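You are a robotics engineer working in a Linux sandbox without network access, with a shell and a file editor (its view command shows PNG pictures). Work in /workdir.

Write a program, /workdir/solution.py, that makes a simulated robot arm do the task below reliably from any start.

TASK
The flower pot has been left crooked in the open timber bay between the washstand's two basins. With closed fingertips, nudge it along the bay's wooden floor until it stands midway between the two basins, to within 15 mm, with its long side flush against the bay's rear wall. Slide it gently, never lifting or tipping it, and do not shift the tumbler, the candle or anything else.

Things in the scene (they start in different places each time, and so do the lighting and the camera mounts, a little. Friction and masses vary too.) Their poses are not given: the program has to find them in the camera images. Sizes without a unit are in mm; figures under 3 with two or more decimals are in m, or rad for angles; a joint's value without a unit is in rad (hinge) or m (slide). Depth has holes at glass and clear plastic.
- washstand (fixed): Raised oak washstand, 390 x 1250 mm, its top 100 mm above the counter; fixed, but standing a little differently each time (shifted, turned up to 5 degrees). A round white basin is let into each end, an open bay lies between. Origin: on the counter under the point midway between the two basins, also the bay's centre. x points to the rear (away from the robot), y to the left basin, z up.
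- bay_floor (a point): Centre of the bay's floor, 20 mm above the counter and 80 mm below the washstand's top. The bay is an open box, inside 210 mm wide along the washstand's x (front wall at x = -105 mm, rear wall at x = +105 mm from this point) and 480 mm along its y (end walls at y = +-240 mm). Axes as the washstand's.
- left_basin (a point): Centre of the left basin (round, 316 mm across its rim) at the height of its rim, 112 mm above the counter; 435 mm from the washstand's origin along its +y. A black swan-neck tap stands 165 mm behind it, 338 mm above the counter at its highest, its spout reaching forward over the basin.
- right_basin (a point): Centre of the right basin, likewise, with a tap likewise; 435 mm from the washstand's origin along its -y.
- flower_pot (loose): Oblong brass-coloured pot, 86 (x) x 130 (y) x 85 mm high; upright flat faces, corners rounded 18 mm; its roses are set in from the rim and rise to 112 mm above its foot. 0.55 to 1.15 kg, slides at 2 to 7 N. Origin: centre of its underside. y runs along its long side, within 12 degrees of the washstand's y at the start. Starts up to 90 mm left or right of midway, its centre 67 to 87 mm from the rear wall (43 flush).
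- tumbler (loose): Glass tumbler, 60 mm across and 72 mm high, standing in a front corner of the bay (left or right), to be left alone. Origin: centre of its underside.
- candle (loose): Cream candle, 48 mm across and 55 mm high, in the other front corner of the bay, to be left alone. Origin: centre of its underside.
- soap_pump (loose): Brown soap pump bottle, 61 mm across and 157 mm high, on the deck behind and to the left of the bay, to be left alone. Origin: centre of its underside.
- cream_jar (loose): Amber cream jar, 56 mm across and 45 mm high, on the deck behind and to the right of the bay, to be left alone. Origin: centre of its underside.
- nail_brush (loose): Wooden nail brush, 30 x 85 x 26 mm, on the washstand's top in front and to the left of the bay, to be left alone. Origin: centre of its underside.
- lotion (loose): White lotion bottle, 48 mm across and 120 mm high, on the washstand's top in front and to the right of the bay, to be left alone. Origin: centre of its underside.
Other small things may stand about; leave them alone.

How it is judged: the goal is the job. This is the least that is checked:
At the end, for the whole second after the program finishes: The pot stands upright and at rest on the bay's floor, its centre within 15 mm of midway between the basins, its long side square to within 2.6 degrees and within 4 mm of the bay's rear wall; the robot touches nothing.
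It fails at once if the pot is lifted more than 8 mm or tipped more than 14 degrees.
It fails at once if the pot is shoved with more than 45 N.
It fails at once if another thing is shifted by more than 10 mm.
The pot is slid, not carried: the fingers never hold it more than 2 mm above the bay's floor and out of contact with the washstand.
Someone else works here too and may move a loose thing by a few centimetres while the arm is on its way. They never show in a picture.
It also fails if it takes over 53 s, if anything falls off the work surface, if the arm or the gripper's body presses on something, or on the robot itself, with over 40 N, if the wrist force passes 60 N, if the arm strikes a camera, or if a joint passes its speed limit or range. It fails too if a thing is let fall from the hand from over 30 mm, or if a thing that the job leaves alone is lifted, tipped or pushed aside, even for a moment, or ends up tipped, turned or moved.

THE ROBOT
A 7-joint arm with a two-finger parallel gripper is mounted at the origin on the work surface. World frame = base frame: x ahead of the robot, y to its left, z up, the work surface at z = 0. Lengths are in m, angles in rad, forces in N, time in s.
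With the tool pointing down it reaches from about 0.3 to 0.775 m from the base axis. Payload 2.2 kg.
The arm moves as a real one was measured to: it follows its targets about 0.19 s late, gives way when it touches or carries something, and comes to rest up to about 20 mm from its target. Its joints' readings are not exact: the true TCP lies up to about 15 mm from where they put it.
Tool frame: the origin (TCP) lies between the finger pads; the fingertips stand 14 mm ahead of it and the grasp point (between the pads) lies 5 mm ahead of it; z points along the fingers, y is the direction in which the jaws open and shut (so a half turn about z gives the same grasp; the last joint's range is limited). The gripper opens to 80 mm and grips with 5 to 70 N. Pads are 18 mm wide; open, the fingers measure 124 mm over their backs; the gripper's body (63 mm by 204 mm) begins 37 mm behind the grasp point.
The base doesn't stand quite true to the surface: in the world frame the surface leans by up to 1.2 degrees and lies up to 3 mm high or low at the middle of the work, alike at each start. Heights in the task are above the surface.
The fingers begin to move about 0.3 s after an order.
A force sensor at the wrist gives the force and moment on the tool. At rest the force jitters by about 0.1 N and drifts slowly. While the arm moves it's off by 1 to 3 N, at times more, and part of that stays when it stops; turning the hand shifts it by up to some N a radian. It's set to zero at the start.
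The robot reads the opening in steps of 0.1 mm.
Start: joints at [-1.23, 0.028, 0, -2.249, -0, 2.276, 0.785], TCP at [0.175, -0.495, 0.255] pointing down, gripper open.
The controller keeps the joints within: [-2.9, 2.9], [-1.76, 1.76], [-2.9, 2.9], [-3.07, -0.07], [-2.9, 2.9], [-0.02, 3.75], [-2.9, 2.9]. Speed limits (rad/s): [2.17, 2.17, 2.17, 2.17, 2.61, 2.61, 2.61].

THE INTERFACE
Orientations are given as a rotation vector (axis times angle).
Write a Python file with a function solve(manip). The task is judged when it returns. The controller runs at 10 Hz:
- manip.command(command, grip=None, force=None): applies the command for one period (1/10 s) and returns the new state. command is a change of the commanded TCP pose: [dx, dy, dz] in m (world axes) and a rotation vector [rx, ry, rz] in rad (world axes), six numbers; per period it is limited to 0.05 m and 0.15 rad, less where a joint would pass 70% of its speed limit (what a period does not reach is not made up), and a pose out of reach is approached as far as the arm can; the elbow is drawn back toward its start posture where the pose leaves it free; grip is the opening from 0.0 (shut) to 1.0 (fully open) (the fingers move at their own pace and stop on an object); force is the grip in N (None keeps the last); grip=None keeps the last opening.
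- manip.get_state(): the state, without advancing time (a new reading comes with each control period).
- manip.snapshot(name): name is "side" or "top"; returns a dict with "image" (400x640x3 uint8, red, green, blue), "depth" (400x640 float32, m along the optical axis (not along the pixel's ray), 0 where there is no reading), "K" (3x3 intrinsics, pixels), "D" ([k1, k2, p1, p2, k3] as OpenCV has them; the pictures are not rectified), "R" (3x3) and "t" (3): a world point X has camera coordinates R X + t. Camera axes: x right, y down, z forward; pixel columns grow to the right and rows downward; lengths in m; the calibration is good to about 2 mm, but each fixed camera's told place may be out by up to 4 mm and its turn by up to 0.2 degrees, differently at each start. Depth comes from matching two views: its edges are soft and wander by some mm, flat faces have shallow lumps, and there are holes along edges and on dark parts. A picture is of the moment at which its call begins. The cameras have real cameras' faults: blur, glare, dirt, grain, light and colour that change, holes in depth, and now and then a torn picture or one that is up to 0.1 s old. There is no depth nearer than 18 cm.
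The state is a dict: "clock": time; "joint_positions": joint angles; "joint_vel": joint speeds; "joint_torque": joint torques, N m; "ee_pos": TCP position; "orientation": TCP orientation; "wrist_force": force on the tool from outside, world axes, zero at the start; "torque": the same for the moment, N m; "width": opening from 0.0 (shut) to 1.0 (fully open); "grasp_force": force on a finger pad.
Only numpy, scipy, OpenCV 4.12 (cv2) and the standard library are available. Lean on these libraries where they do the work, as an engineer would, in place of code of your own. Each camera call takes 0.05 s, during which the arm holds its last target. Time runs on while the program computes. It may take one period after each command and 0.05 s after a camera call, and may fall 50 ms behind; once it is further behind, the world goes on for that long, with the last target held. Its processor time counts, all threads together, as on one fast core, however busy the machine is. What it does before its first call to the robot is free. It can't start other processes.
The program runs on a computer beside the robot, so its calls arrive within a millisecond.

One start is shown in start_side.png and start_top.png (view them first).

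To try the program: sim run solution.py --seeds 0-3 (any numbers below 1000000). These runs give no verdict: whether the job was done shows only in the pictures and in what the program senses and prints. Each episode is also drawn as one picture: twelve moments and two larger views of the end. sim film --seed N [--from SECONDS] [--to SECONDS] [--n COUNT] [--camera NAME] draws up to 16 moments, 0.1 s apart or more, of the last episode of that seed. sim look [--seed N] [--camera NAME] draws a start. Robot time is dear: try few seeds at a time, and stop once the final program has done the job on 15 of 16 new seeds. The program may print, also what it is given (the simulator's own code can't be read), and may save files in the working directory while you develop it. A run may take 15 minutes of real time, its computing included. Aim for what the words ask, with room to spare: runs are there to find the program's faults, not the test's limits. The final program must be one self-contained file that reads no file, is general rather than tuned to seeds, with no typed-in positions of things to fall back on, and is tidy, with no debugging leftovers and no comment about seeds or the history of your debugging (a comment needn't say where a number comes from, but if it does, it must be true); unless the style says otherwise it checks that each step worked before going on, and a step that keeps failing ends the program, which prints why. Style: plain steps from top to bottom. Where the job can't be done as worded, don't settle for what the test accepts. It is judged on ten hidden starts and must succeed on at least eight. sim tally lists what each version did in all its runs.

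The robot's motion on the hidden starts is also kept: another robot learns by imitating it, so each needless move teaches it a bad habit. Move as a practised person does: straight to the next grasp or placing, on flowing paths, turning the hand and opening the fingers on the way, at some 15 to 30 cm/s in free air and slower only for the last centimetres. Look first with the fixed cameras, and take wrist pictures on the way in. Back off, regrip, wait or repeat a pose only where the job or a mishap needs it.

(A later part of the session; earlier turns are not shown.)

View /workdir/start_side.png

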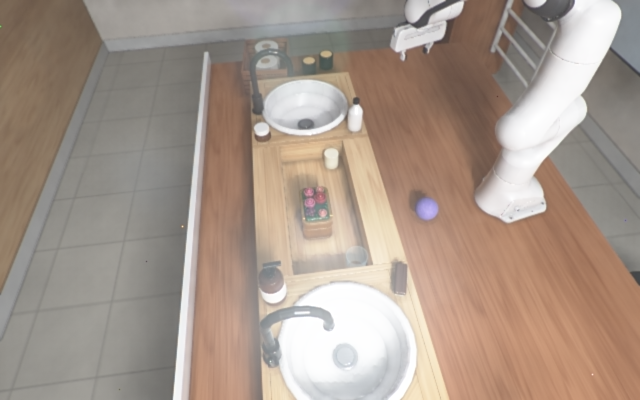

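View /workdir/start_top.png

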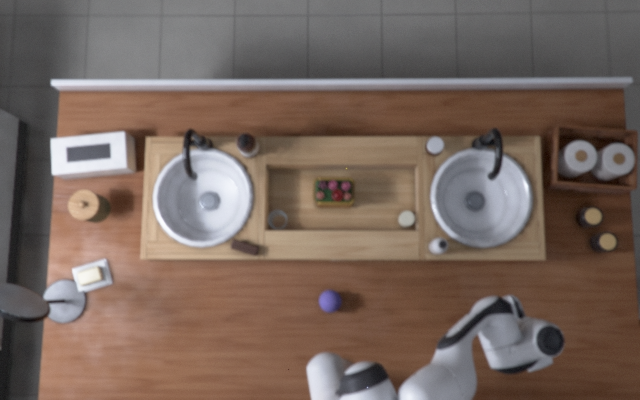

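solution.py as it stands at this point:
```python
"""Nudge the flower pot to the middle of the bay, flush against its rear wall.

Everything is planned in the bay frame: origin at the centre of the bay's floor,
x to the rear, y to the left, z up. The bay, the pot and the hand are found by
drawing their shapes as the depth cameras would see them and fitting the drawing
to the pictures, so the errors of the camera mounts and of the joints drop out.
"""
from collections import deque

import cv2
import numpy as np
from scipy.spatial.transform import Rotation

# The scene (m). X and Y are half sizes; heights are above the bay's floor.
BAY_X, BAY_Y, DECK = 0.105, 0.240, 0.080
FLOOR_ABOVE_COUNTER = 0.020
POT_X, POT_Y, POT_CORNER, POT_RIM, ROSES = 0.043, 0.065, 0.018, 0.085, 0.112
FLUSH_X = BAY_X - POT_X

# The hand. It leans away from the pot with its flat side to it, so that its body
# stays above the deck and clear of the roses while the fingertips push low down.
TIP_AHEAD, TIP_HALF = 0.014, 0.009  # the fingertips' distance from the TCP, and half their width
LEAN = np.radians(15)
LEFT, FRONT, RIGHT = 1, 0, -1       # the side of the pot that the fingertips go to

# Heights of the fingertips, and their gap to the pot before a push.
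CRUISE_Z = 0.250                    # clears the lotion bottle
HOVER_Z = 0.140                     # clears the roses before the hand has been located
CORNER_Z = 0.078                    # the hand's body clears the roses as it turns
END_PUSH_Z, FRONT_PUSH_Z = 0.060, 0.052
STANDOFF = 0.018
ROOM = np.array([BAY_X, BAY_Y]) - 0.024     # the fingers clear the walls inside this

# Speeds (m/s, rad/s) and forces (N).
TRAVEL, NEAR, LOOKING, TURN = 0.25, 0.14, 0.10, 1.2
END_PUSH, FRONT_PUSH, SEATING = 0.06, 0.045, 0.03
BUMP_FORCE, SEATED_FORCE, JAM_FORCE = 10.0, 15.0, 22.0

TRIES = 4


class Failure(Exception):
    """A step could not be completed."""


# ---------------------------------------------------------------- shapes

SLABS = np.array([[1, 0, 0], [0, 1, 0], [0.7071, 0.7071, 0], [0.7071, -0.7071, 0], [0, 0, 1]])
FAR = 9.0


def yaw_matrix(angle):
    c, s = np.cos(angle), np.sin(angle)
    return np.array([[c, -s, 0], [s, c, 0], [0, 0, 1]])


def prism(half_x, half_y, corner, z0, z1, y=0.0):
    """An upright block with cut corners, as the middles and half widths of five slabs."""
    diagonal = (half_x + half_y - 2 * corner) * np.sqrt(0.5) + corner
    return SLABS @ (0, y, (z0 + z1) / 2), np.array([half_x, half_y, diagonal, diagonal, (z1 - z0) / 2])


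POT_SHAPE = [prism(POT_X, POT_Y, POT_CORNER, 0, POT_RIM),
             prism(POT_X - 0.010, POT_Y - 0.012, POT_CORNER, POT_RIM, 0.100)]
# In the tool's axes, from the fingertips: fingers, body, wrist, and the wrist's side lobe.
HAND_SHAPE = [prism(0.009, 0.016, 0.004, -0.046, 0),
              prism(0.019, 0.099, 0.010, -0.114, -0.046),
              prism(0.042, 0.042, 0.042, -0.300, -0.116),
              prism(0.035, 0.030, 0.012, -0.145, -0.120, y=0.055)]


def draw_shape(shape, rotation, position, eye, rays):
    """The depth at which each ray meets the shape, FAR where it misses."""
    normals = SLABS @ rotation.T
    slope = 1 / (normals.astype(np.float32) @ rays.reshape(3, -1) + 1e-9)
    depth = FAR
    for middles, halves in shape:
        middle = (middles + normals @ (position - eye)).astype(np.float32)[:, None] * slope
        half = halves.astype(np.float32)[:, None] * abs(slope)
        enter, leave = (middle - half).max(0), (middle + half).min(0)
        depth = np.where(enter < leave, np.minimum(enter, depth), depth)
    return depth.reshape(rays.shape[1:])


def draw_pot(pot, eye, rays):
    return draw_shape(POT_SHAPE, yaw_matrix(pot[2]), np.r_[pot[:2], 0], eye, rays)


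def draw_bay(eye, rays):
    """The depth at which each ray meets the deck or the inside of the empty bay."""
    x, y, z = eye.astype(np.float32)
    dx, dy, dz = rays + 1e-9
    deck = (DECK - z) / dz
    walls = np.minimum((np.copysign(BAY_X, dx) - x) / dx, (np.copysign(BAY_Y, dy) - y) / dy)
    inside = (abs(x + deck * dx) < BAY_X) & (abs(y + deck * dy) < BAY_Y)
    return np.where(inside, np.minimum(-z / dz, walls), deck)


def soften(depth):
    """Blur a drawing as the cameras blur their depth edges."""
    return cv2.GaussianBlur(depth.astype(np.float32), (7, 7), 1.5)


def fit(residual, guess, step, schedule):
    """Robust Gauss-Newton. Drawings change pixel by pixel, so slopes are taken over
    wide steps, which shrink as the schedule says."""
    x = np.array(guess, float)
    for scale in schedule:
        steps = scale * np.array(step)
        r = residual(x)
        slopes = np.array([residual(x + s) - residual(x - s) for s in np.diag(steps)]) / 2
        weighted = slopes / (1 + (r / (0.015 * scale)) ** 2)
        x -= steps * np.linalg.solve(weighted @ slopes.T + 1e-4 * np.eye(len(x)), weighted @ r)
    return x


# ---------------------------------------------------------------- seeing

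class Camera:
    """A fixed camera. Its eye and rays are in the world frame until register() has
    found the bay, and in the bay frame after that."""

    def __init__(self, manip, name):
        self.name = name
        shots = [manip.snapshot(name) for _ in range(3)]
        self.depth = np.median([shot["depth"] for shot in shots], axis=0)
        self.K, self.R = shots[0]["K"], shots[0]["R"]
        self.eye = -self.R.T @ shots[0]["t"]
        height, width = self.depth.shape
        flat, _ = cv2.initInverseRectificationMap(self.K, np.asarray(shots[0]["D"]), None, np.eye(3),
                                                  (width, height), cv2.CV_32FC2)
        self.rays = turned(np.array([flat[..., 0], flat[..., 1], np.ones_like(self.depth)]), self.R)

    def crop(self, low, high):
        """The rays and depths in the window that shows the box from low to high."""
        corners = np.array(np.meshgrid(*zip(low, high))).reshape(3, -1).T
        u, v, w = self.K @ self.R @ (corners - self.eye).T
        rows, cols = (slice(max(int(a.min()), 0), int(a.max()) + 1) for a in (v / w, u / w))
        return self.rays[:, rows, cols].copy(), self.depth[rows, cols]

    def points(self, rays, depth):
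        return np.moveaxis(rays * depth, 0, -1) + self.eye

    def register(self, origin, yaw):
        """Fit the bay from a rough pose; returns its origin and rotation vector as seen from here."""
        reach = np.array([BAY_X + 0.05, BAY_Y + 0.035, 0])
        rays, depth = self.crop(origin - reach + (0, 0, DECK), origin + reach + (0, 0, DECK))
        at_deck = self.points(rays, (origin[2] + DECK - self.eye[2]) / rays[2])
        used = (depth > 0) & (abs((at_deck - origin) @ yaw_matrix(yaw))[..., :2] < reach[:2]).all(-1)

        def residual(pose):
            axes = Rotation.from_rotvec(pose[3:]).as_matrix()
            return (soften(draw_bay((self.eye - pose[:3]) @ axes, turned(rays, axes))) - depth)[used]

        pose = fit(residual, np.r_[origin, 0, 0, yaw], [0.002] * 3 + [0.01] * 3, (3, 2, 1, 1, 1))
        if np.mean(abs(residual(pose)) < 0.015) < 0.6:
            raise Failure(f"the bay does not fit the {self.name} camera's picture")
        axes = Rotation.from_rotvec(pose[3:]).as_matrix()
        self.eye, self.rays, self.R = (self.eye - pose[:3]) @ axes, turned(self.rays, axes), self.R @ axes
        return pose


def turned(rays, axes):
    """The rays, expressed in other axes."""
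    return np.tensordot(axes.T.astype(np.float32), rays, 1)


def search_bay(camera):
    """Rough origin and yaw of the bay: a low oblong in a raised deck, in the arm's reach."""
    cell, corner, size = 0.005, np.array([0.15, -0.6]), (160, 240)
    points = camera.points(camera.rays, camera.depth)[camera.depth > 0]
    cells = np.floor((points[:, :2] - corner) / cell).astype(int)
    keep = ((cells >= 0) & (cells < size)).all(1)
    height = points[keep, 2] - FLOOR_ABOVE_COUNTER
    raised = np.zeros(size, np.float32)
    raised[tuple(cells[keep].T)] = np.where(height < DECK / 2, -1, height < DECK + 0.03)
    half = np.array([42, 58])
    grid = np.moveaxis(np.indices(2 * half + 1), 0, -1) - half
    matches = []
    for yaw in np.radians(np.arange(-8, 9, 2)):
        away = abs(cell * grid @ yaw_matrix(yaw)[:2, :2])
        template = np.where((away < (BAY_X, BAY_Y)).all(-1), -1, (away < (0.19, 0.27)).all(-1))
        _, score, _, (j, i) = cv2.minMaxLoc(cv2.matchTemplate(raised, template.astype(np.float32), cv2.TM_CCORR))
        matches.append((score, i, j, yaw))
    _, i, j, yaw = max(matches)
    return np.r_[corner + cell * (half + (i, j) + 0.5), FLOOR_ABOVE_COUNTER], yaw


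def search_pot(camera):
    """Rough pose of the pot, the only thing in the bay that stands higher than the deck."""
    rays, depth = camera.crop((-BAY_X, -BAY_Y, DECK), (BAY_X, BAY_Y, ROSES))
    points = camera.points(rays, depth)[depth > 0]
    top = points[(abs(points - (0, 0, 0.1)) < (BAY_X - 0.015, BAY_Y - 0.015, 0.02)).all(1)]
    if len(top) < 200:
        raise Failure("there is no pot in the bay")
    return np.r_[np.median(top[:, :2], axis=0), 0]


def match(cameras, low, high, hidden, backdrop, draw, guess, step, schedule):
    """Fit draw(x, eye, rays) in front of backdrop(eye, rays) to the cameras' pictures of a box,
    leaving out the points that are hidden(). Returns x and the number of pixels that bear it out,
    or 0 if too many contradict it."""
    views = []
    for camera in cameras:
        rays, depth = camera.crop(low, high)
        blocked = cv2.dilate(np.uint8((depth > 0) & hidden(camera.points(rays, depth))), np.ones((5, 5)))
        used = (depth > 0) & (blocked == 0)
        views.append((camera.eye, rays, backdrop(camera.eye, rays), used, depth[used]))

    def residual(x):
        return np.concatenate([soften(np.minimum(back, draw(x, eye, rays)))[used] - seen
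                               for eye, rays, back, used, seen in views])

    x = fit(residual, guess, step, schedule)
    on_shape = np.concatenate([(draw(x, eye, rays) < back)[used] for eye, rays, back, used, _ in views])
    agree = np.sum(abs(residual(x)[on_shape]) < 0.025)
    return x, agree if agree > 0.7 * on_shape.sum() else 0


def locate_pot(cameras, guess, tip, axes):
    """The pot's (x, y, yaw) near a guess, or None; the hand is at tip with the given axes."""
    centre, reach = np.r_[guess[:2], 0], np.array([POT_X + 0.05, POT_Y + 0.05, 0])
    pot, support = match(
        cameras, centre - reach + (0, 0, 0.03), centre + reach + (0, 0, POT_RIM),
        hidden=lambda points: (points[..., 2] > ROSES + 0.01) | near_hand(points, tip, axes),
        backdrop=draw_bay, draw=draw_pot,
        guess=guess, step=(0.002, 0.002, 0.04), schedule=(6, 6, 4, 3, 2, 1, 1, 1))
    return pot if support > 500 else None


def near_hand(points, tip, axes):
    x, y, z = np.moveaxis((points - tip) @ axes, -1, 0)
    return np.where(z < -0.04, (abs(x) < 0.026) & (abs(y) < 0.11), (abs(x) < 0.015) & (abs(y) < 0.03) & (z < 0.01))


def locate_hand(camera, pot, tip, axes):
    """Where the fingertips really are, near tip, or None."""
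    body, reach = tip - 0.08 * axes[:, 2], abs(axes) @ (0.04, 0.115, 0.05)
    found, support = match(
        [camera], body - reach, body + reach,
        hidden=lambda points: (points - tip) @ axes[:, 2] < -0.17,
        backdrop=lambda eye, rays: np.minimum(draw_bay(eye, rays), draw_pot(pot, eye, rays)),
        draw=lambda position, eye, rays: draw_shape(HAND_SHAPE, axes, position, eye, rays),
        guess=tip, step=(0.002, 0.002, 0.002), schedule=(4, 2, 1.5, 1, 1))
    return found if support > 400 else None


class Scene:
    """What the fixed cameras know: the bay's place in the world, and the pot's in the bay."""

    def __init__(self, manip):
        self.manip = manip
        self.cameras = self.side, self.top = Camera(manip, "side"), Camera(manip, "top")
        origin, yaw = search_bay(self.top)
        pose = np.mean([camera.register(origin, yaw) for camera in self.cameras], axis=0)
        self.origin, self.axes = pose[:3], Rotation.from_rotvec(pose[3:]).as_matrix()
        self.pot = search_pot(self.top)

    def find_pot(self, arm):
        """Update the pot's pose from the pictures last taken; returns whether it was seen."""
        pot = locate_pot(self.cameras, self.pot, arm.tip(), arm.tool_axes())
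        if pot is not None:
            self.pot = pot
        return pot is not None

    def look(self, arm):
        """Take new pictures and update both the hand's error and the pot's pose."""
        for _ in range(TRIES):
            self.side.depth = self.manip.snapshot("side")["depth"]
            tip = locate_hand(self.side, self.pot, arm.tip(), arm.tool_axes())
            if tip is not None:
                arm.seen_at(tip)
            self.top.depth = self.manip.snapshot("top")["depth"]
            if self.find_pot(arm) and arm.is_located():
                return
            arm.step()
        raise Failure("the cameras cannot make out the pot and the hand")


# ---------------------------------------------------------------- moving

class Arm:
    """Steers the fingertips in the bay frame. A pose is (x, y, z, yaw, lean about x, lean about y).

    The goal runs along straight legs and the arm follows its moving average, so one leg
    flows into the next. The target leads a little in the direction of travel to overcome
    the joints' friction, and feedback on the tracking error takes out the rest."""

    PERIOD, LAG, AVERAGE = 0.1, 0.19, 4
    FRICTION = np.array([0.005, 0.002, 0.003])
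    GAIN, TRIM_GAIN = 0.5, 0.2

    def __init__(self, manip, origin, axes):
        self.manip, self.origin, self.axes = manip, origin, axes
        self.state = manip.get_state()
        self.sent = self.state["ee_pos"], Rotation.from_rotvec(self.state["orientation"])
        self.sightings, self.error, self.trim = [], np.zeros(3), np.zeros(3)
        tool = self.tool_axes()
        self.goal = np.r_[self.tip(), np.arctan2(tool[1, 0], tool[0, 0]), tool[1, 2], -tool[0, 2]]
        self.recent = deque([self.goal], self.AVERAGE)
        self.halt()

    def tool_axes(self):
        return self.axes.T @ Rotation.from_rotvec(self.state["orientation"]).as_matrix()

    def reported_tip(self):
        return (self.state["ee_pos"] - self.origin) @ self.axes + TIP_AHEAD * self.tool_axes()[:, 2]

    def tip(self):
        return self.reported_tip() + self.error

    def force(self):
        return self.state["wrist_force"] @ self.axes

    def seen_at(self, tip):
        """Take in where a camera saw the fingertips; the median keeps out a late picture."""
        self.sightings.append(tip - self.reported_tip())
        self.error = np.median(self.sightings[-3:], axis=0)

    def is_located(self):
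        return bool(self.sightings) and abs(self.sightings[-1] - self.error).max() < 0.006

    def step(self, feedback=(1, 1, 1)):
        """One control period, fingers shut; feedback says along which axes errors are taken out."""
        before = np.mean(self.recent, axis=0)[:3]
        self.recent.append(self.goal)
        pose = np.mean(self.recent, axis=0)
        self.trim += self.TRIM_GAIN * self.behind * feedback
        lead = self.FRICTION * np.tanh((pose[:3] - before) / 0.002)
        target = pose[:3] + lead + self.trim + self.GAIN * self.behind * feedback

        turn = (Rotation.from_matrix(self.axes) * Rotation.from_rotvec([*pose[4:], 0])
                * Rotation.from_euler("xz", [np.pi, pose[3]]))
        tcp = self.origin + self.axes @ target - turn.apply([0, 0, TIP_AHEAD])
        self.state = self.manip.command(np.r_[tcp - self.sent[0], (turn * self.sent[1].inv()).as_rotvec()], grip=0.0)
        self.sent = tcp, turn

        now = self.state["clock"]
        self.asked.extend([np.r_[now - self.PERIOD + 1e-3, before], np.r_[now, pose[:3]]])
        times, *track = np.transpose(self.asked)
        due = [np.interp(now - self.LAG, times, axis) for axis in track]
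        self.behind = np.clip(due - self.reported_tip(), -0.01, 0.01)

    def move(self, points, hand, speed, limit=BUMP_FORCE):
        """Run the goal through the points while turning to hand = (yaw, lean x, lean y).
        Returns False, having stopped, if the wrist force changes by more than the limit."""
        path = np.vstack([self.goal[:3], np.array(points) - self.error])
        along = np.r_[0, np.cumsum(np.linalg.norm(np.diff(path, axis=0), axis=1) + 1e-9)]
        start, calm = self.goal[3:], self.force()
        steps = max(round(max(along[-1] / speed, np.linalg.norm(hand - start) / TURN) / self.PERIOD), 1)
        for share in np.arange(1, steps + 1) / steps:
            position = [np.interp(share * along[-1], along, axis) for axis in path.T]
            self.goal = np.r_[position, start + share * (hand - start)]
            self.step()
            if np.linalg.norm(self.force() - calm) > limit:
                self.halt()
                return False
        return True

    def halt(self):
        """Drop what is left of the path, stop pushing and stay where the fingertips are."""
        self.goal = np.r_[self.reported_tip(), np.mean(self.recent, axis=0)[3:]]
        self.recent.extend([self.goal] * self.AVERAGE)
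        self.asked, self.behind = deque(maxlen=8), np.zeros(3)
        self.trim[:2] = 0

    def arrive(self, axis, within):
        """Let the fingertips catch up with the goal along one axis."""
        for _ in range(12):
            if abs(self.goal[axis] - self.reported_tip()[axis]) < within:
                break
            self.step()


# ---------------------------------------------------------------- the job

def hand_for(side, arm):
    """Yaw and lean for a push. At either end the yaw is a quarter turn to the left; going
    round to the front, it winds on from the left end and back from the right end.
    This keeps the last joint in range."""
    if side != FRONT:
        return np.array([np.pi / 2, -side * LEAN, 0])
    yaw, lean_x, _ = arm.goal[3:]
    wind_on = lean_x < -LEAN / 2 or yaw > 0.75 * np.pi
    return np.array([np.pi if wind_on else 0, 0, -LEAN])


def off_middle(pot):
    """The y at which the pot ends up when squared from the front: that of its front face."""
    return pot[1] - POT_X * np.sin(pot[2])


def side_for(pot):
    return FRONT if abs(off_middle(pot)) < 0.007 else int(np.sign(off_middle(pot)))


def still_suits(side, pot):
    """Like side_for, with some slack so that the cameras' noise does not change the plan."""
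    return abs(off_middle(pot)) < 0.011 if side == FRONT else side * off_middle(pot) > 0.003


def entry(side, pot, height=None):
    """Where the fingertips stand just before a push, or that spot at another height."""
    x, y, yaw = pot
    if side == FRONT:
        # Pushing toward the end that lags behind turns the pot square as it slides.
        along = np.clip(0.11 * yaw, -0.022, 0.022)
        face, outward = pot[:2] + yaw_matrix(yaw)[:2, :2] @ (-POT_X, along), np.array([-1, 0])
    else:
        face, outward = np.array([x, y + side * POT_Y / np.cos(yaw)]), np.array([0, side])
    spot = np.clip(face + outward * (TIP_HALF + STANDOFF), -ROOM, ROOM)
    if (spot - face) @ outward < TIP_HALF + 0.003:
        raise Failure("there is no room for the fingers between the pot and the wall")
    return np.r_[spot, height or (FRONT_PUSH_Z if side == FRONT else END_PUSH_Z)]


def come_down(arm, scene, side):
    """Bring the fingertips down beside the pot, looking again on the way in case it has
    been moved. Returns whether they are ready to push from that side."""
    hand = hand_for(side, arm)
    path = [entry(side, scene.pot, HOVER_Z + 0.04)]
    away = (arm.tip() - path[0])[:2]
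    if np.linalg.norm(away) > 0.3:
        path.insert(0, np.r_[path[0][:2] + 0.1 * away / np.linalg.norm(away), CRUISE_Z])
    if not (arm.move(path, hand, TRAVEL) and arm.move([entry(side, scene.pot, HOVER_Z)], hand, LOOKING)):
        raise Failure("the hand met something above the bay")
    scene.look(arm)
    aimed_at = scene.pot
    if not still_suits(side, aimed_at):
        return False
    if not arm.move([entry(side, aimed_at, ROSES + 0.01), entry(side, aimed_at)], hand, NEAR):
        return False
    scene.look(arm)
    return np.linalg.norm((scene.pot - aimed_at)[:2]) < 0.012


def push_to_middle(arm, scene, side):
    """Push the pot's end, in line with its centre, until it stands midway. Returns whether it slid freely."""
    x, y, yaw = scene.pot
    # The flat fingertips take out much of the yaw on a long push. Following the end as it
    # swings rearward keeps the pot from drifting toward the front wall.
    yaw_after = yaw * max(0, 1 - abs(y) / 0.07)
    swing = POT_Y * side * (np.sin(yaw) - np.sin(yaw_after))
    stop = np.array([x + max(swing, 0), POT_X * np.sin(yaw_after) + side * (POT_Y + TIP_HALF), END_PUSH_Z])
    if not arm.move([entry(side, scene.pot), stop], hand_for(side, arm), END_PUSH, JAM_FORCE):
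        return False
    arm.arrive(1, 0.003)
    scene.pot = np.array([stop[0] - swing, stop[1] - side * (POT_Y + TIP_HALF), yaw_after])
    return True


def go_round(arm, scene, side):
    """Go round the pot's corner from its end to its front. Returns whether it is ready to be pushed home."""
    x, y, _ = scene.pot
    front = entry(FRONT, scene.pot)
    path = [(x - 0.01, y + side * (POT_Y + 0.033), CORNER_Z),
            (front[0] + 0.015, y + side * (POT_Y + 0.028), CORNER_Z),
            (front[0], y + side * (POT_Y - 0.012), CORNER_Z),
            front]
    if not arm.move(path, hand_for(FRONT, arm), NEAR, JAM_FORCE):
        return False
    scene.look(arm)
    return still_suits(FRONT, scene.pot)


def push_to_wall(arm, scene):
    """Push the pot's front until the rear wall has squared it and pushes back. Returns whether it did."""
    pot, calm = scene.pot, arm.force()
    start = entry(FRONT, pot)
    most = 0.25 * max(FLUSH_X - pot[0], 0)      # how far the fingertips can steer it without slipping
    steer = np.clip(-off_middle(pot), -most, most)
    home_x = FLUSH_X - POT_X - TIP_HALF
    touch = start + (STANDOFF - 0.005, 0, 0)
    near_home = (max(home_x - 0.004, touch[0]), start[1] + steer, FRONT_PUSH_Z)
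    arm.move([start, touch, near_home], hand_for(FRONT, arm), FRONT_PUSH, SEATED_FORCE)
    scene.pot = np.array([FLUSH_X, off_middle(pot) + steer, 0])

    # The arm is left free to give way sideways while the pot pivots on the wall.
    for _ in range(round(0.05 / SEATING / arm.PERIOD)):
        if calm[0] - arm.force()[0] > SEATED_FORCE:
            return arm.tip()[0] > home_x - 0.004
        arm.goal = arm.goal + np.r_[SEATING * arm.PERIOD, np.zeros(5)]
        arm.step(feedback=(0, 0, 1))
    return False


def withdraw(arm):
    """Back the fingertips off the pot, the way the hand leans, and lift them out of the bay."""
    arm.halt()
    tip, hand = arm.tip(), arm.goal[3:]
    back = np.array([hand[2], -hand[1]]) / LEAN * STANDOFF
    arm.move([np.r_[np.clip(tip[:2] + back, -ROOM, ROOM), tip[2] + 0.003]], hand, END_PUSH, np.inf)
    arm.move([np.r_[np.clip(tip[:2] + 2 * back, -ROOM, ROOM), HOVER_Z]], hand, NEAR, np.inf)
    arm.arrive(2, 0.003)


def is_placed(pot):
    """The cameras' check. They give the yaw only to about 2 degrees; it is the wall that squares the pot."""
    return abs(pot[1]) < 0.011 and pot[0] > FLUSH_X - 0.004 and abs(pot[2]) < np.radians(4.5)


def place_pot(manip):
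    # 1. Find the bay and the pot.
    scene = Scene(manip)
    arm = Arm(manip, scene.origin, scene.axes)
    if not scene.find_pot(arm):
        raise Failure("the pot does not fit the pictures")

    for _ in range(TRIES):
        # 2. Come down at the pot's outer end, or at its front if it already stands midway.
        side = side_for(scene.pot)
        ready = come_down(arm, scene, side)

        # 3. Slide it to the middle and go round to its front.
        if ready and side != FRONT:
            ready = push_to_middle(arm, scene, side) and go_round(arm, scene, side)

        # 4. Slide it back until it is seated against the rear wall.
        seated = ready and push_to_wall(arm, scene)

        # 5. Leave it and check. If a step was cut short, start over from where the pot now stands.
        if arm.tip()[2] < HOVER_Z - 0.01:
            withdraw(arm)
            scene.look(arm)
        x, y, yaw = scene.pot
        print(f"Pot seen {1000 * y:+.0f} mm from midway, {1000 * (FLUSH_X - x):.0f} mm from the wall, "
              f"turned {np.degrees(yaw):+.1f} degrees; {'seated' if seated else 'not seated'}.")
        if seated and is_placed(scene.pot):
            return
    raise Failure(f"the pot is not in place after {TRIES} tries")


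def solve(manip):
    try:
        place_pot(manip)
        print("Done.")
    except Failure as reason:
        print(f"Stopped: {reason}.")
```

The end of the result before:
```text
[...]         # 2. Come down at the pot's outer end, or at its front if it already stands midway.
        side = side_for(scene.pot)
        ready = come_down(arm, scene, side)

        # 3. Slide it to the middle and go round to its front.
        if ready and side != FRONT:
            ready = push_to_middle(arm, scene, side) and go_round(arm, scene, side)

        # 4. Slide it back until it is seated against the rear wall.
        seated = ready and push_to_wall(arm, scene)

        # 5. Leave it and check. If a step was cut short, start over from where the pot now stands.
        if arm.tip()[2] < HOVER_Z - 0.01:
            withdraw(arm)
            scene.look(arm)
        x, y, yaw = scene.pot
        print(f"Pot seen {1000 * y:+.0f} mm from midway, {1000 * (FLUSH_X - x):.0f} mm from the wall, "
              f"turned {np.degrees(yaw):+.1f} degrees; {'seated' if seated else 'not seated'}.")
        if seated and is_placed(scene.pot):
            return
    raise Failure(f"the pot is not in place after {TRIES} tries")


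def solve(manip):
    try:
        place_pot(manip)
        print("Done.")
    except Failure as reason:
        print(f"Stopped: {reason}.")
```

```bash
cd /workdir; cat > t2.py <<'E'
import sys,glob; exec(open('chk.py').read().split('rows=[]')[0])
from collections import Counter
C=Counter()
for f in sorted(glob.glob('data/d_17992193*')+glob.glob('data/d_17992194*')+glob.glob('data/d_17992190*')):
    L=pickle.load(open(f,'rb')); sc=Scene(M(L['first']))
    st,s,t,pot,tip=L['looks'][0]; sc.side.depth,sc.top.depth=s['depth'],t['depth']
    A=sc.axes.T@Rotation.from_rotvec(st['orientation']).as_matrix()
    class arm: tip=staticmethod(lambda:tip); tool_axes=staticmethod(lambda:A)
    for r in(.03,.045,.06):
        for k,a in enumerate(np.arange(8)*np.pi/4):
            sc.pot=pot+(r*np.cos(a),r*np.sin(a),.2*(-1)**k); ok=sc.find_pot(arm); e=abs(sc.pot-pot)
            C[r,'lost' if not ok else 'ok' if e[:2].max()<.004 and e[2]<.08 else 'WRONG']+=1
print(sorted(C.items()))
E
OMP_NUM_THREADS=1 python3 t2.py
```

```text
[((0.03, 'ok'), 112), ((0.045, 'ok'), 112), ((0.06, 'WRONG'), 34), ((0.06, 'ok'), 78)]
```

```bash
cd /workdir; python3 - <<'E'
s=open('solution.py').read()
def rep(a,b):
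    global s
    assert s.count(a)==1,a
    s=s.replace(a,b)
rep('''        """Update the pot's pose from the pictures last taken; returns whether it was seen."""
        pot = locate_pot(self.cameras, self.pot, arm.tip(), arm.tool_axes())
        if pot is not None:
            self.pot = pot
        return pot is not None
''','''        """Update the pot's pose from the pictures last taken; returns whether it was seen.
        A fit that ends far from where it began is run again from there."""
        for _ in range(TRIES):
            pot = locate_pot(self.cameras, self.pot, arm.tip(), arm.tool_axes())
            if pot is None:
                return False
            shift, self.pot = np.linalg.norm((pot - self.pot)[:2]), pot
            if shift < 0.025:
                return True
        return False
''')
rep('''    return FRONT if abs(off_middle(pot)) < 0.007 else int(np.sign(off_middle(pot)))
''','''    if abs(off_middle(pot)) < 0.007:
        return FRONT
    return LEFT if off_middle(pot) > 0 else RIGHT
''')
open('solution.py','w').write(s)
E
OMP_NUM_THREADS=1 python3 t2.py; sim run solution.py --seeds 100-115
```

```text
[((0.03, 'ok'), 112), ((0.045, 'ok'), 112), ((0.06, 'ok'), 112)]
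seed 100: ran (12.07 s, 0.07 s of it while the program computed)
  peaks (forces smoothed over 0.04 s; joint_speed as a share of its limit): {'wrist_N': 21.91, 'joint_speed': 0.53}
  printed:
    Pot seen +3 mm from midway, 1 mm from the wall, turned -2.6 degrees; seated.
    Done.
seed 101: ran (13.28 s, 0.08 s of it while the program computed)
  peaks (forces smoothed over 0.04 s; joint_speed as a share of its limit): {'wrist_N': 21.98, 'joint_speed': 0.58}
  printed:
    Pot seen +1 mm from midway, 0 mm from the wall, turned +0.2 degrees; seated.
    Done.
seed 102: ran (10.87 s, 0.07 s of it while the program computed)
  peaks (forces smoothed over 0.04 s; joint_speed as a share of its limit): {'wrist_N': 20.27, 'joint_speed': 0.65}
  printed:
    Pot seen +3 mm from midway, 1 mm from the wall, turned +0.4 degrees; seated.
    Done.
seed 103: ran (12.28 s, 0.08 s of it while the program computed)
  peaks (forces smoothed over 0.04 s; joint_speed as a share of its limit): {'wrist_N': 22.36, 'joint_speed': 0.54}
  printed:
    Pot seen +1 mm from midway, 2 mm from the wall, turned -0.6 degrees; seated.
    Done.
seed 104: ran (12.66 s, 0.06 s of it while the program computed)
  peaks (forces smoothed over 0.04 s; joint_speed as a share of its limit): {'wrist_N': 21.75, 'joint_speed': 0.54}
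  printed:
    Pot seen +3 mm from midway, 0 mm from the wall, turned -1.6 degrees; seated.
    Done.
seed 105: ran (11.97 s, 0.07 s of it while the program computed)
  peaks (forces smoothed over 0.04 s; joint_speed as a share of its limit): {'wrist_N': 21.95, 'joint_speed': 0.65}
  printed:
    Pot seen +2 mm from midway, 1 mm from the wall, turned +0.5 degrees; seated.
    Done.
seed 106: ran (12.25 s, 0.05 s of it while the program computed)
  peaks (forces smoothed over 0.04 s; joint_speed as a share of its limit): {'wrist_N': 23.22, 'joint_speed': 0.57}
  printed:
    Pot seen -3 mm from midway, -0 mm from the wall, turned +1.3 degrees; seated.
    Done.
seed 107: ran (12.26 s, 0.06 s of it while the program computed)
  peaks (forces smoothed over 0.04 s; joint_speed as a share of its limit): {'wrist_N': 21.03, 'joint_speed': 0.59}
  printed:
    Pot seen +2 mm from midway, 1 mm from the wall, turned +0.0 degrees; seated.
    Done.
seed 108: ran (12.25 s, 0.05 s of it while the program computed)
  peaks (forces smoothed over 0.04 s; joint_speed as a share of its limit): {'wrist_N': 21.35, 'joint_speed': 0.61}
  printed:
    Pot seen +2 mm from midway, -0 mm from the wall, turned -0.3 degrees; seated.
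    Done.
seed 109: ran (11.89 s, 0.09 s of it while the program computed)
  peaks (forces smoothed over 0.04 s; joint_speed as a share of its limit): {'wrist_N': 20.17, 'joint_speed': 0.66}
  printed:
    Pot seen +3 mm from midway, 1 mm from the wall, turned -0.5 degrees; seated.
    Done.
seed 110: ran (13.07 s, 0.07 s of it while the program computed)
  peaks (forces smoothed over 0.04 s; joint_speed as a share of its limit): {'wrist_N': 20.52, 'joint_speed': 0.58}
  printed:
    Pot seen -1 mm from midway, 1 mm from the wall, turned -0.3 degrees; seated.
    Done.
seed 111: ran (12.17 s, 0.07 s of it while the program computed)
  peaks (forces smoothed over 0.04 s; joint_speed as a share of its limit): {'wrist_N': 21.4, 'joint_speed': 0.57}
  printed:
    Pot seen -2 mm from midway, 0 mm from the wall, turned -0.5 degrees; seated.
    Done.
seed 112: ran (8.86 s, 0.06 s of it while the program computed)
  peaks (forces smoothed over 0.04 s; joint_speed as a share of its limit): {'wrist_N': 19.35, 'joint_speed': 0.4}
  printed:
    Pot seen +1 mm from midway, 1 mm from the wall, turned -0.6 degrees; seated.
    Done.
seed 113: ran (13.47 s, 0.07 s of it while the program computed)
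  peaks (forces smoothed over 0.04 s; joint_speed as a share of its limit): {'wrist_N': 21.41, 'joint_speed': 0.62}
  printed:
    Pot seen +2 mm from midway, 0 mm from the wall, turned -1.1 degrees; seated.
    Done.
seed 114: ran (11.97 s, 0.07 s of it while the program computed)
  peaks (forces smoothed over 0.04 s; joint_speed as a share of its limit): {'wrist_N': 21.21, 'joint_speed': 0.62}
  printed:
    Pot seen +3 mm from midway, -1 mm from the wall, turned +2.7 degrees; seated.
    Done.
seed 115: ran (12.45 s, 0.05 s of it while the program computed)
  peaks (forces smoothed over 0.04 s; joint_speed as a share of its limit): {'wrist_N': 19.58, 'joint_speed': 0.59}
  printed:
    Pot seen +3 mm from midway, 1 mm from the wall, turned -0.8 degrees; seated.
    Done.
seed 100 drawn, picture: /workdir/pics/film_44_100.png
seed 101 drawn, picture: /workdir/pics/film_44_101.png
seed 102 drawn, picture: /workdir/pics/film_44_102.png
seed 103 drawn, picture: /workdir/pics/film_44_103.png
seed 104 drawn, picture: /workdir/pics/film_44_104.png
seed 105 drawn, picture: /workdir/pics/film_44_105.png
seed 106 drawn, picture: /workdir/pics/film_44_106.png
seed 107 drawn, picture: /workdir/pics/film_44_107.png
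seed 108 drawn, picture: /workdir/pics/film_44_108.png
seed 109 drawn, picture: /workdir/pics/film_44_109.png
seed 110 drawn, picture: /workdir/pics/film_44_110.png
seed 111 drawn, picture: /workdir/pics/film_44_111.png
seed 112 drawn, picture: /workdir/pics/film_44_112.png
seed 113 drawn, picture: /workdir/pics/film_44_113.png
seed 114 drawn, picture: /workdir/pics/film_44_114.png
seed 115 drawn, picture: /workdir/pics/film_44_115.png
16 run
```

```bash
cd /workdir; python3 - <<'E'
import cv2,numpy as np
T=[];Z=[]
for s in range(100,116):
    im=cv2.imread(f'pics/film_44_{s}.png')
    a=cv2.resize(im[800:1000,170:450],None,fx=1.7,fy=1.7,interpolation=cv2.INTER_CUBIC); cv2.putText(a,str(s),(5,22),0,.8,(0,255,255),2); T.append(a)
    if s in(100,114): Z.append(np.hstack([cv2.resize(im[830:950,240:380],None,fx=5,fy=5,interpolation=cv2.INTER_CUBIC),cv2.resize(im[840:960,830:970],None,fx=5,fy=5,interpolation=cv2.INTER_CUBIC)]))
cv2.imwrite('v.png',np.vstack([np.hstack(T[i:i+4]) for i in range(0,16,4)])); cv2.imwrite('v2.png',np.vstack(Z))
E
sim tally
```

View /workdir/v.png

View /workdir/v2.png

```text
version 1, cap.py: 6 runs, on seeds 0-5; peak wrist force 0 N, highest fall 0 mm, largest shift of a thing to be left alone 0 mm
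version 2, exp1.py: 2 runs, on seeds 0-1; peak wrist force 1 N, highest fall 0 mm, largest shift of a thing to be left alone 0 mm
version 3, dev.py: 2 runs, on seeds 0-1; peak wrist force 21 N, highest fall 0 mm, largest shift of a thing to be left alone 0 mm
version 4, dev.py: 6 runs, on seeds 2-7; peak wrist force 23 N, highest fall 0 mm, largest shift of a thing to be left alone 0 mm
version 5, devA.py: 2 runs, on seeds 4,7; peak wrist force 22 N, highest fall 0 mm, largest shift of a thing to be left alone 0 mm
version 6, devB.py: 2 runs, on seeds 2,5; peak wrist force 23 N, highest fall 0 mm, largest shift of a thing to be left alone 0 mm
version 7, dev.py: 8 runs, on seeds 8-15; peak wrist force 23 N, highest fall 0 mm, largest shift of a thing to be left alone 0 mm
version 8, solution.py as it stands: 16 runs, on seeds 100-115; peak wrist force 23 N, highest fall 0 mm, largest shift of a thing to be left alone 0 mm
```

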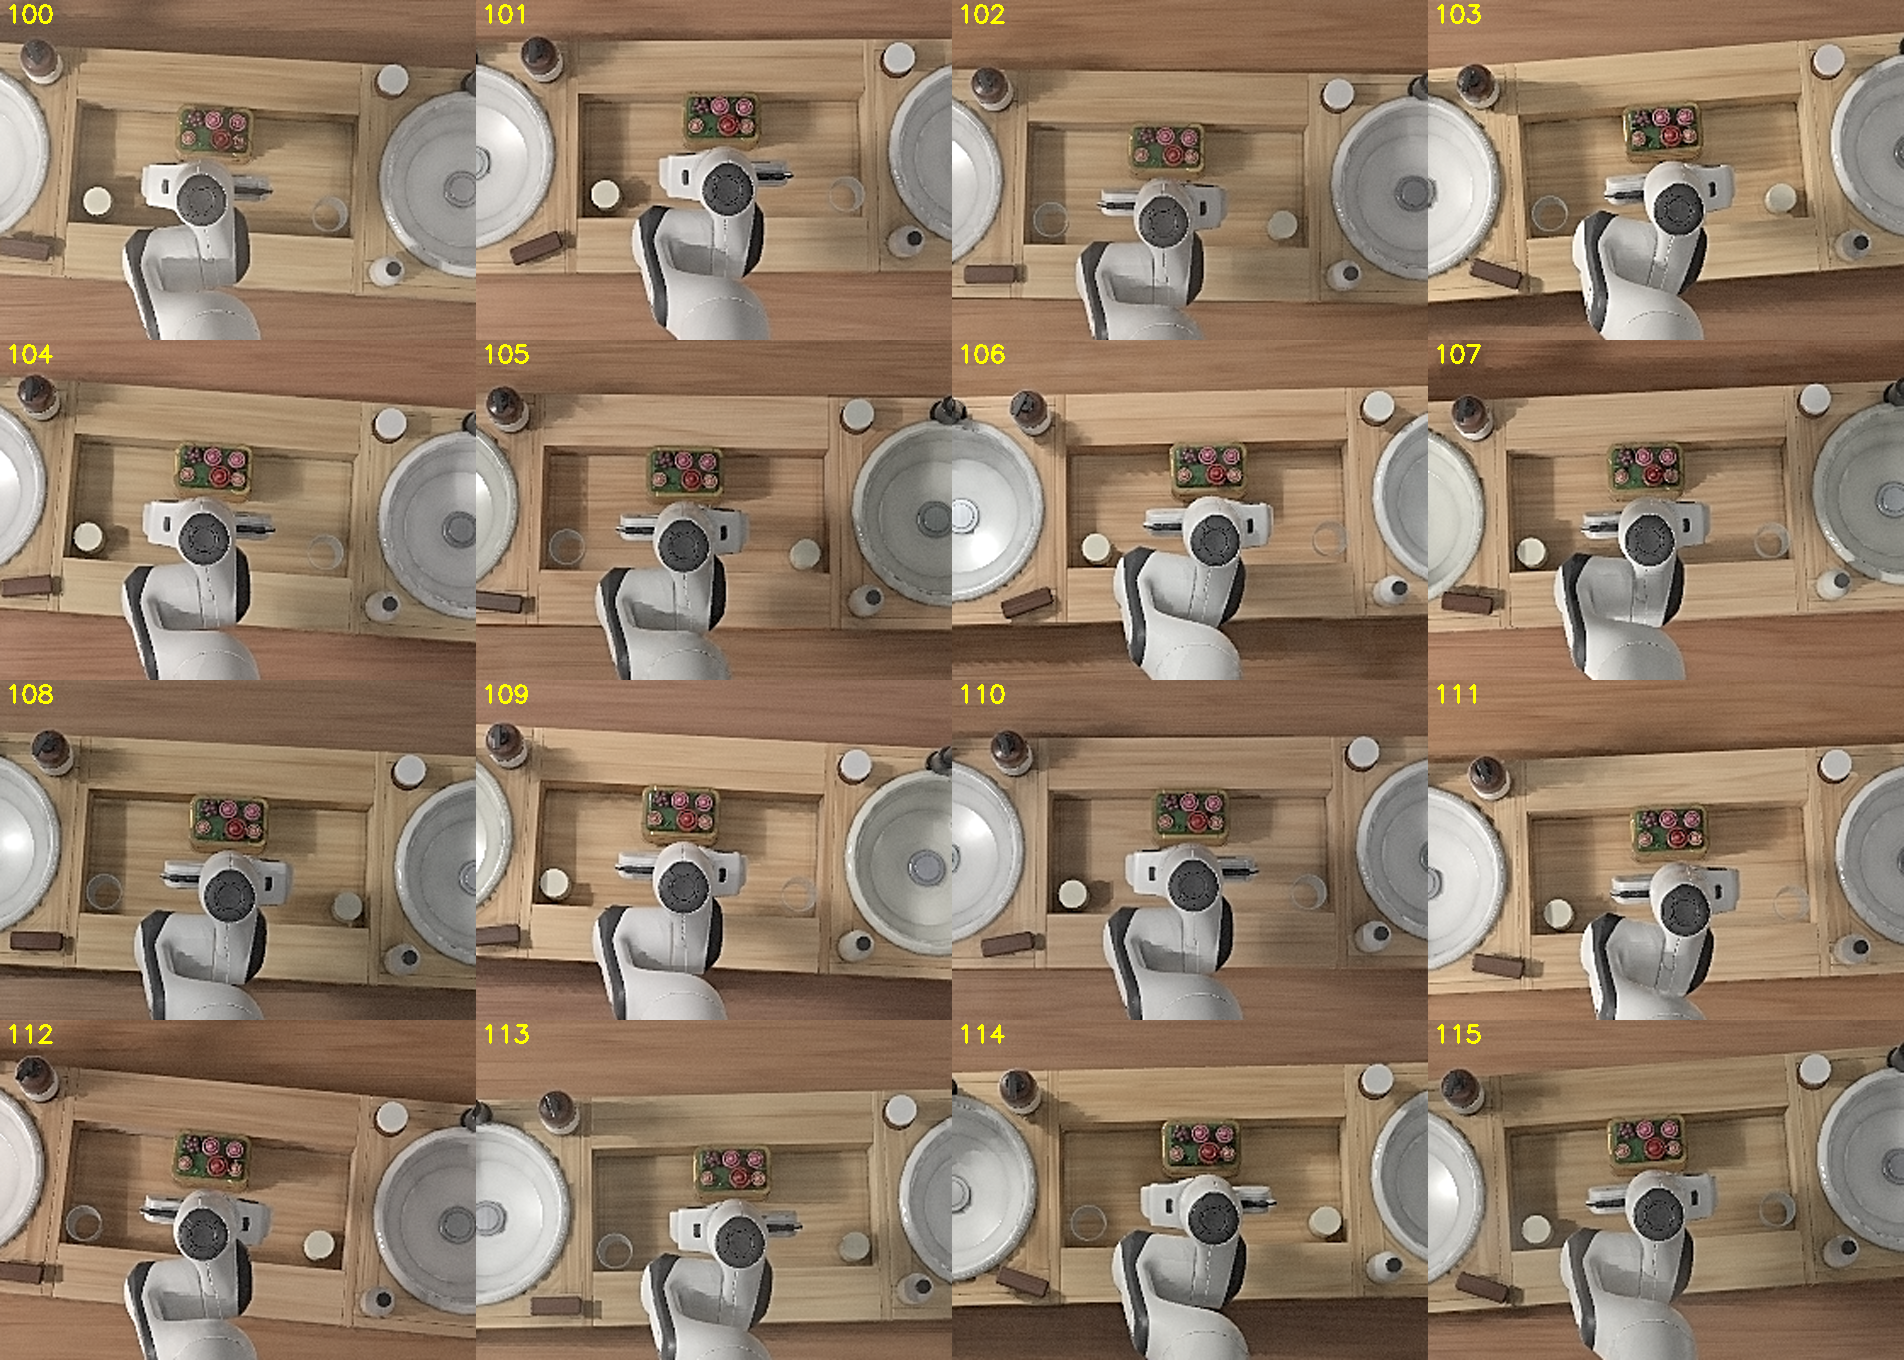

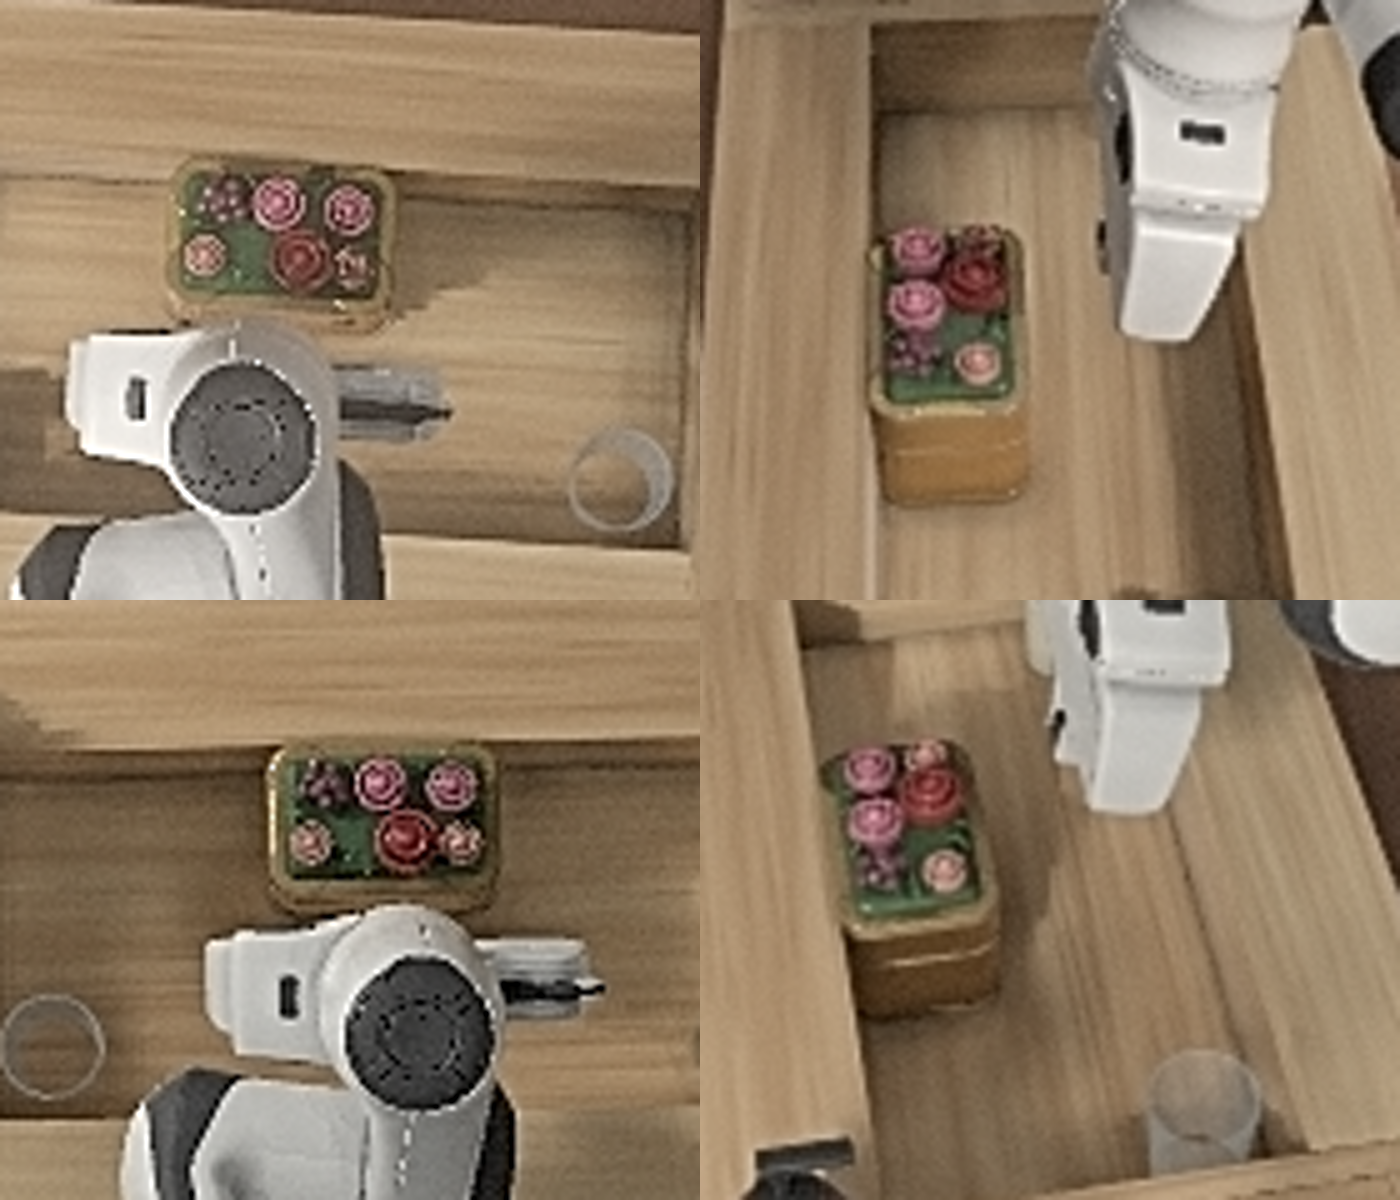

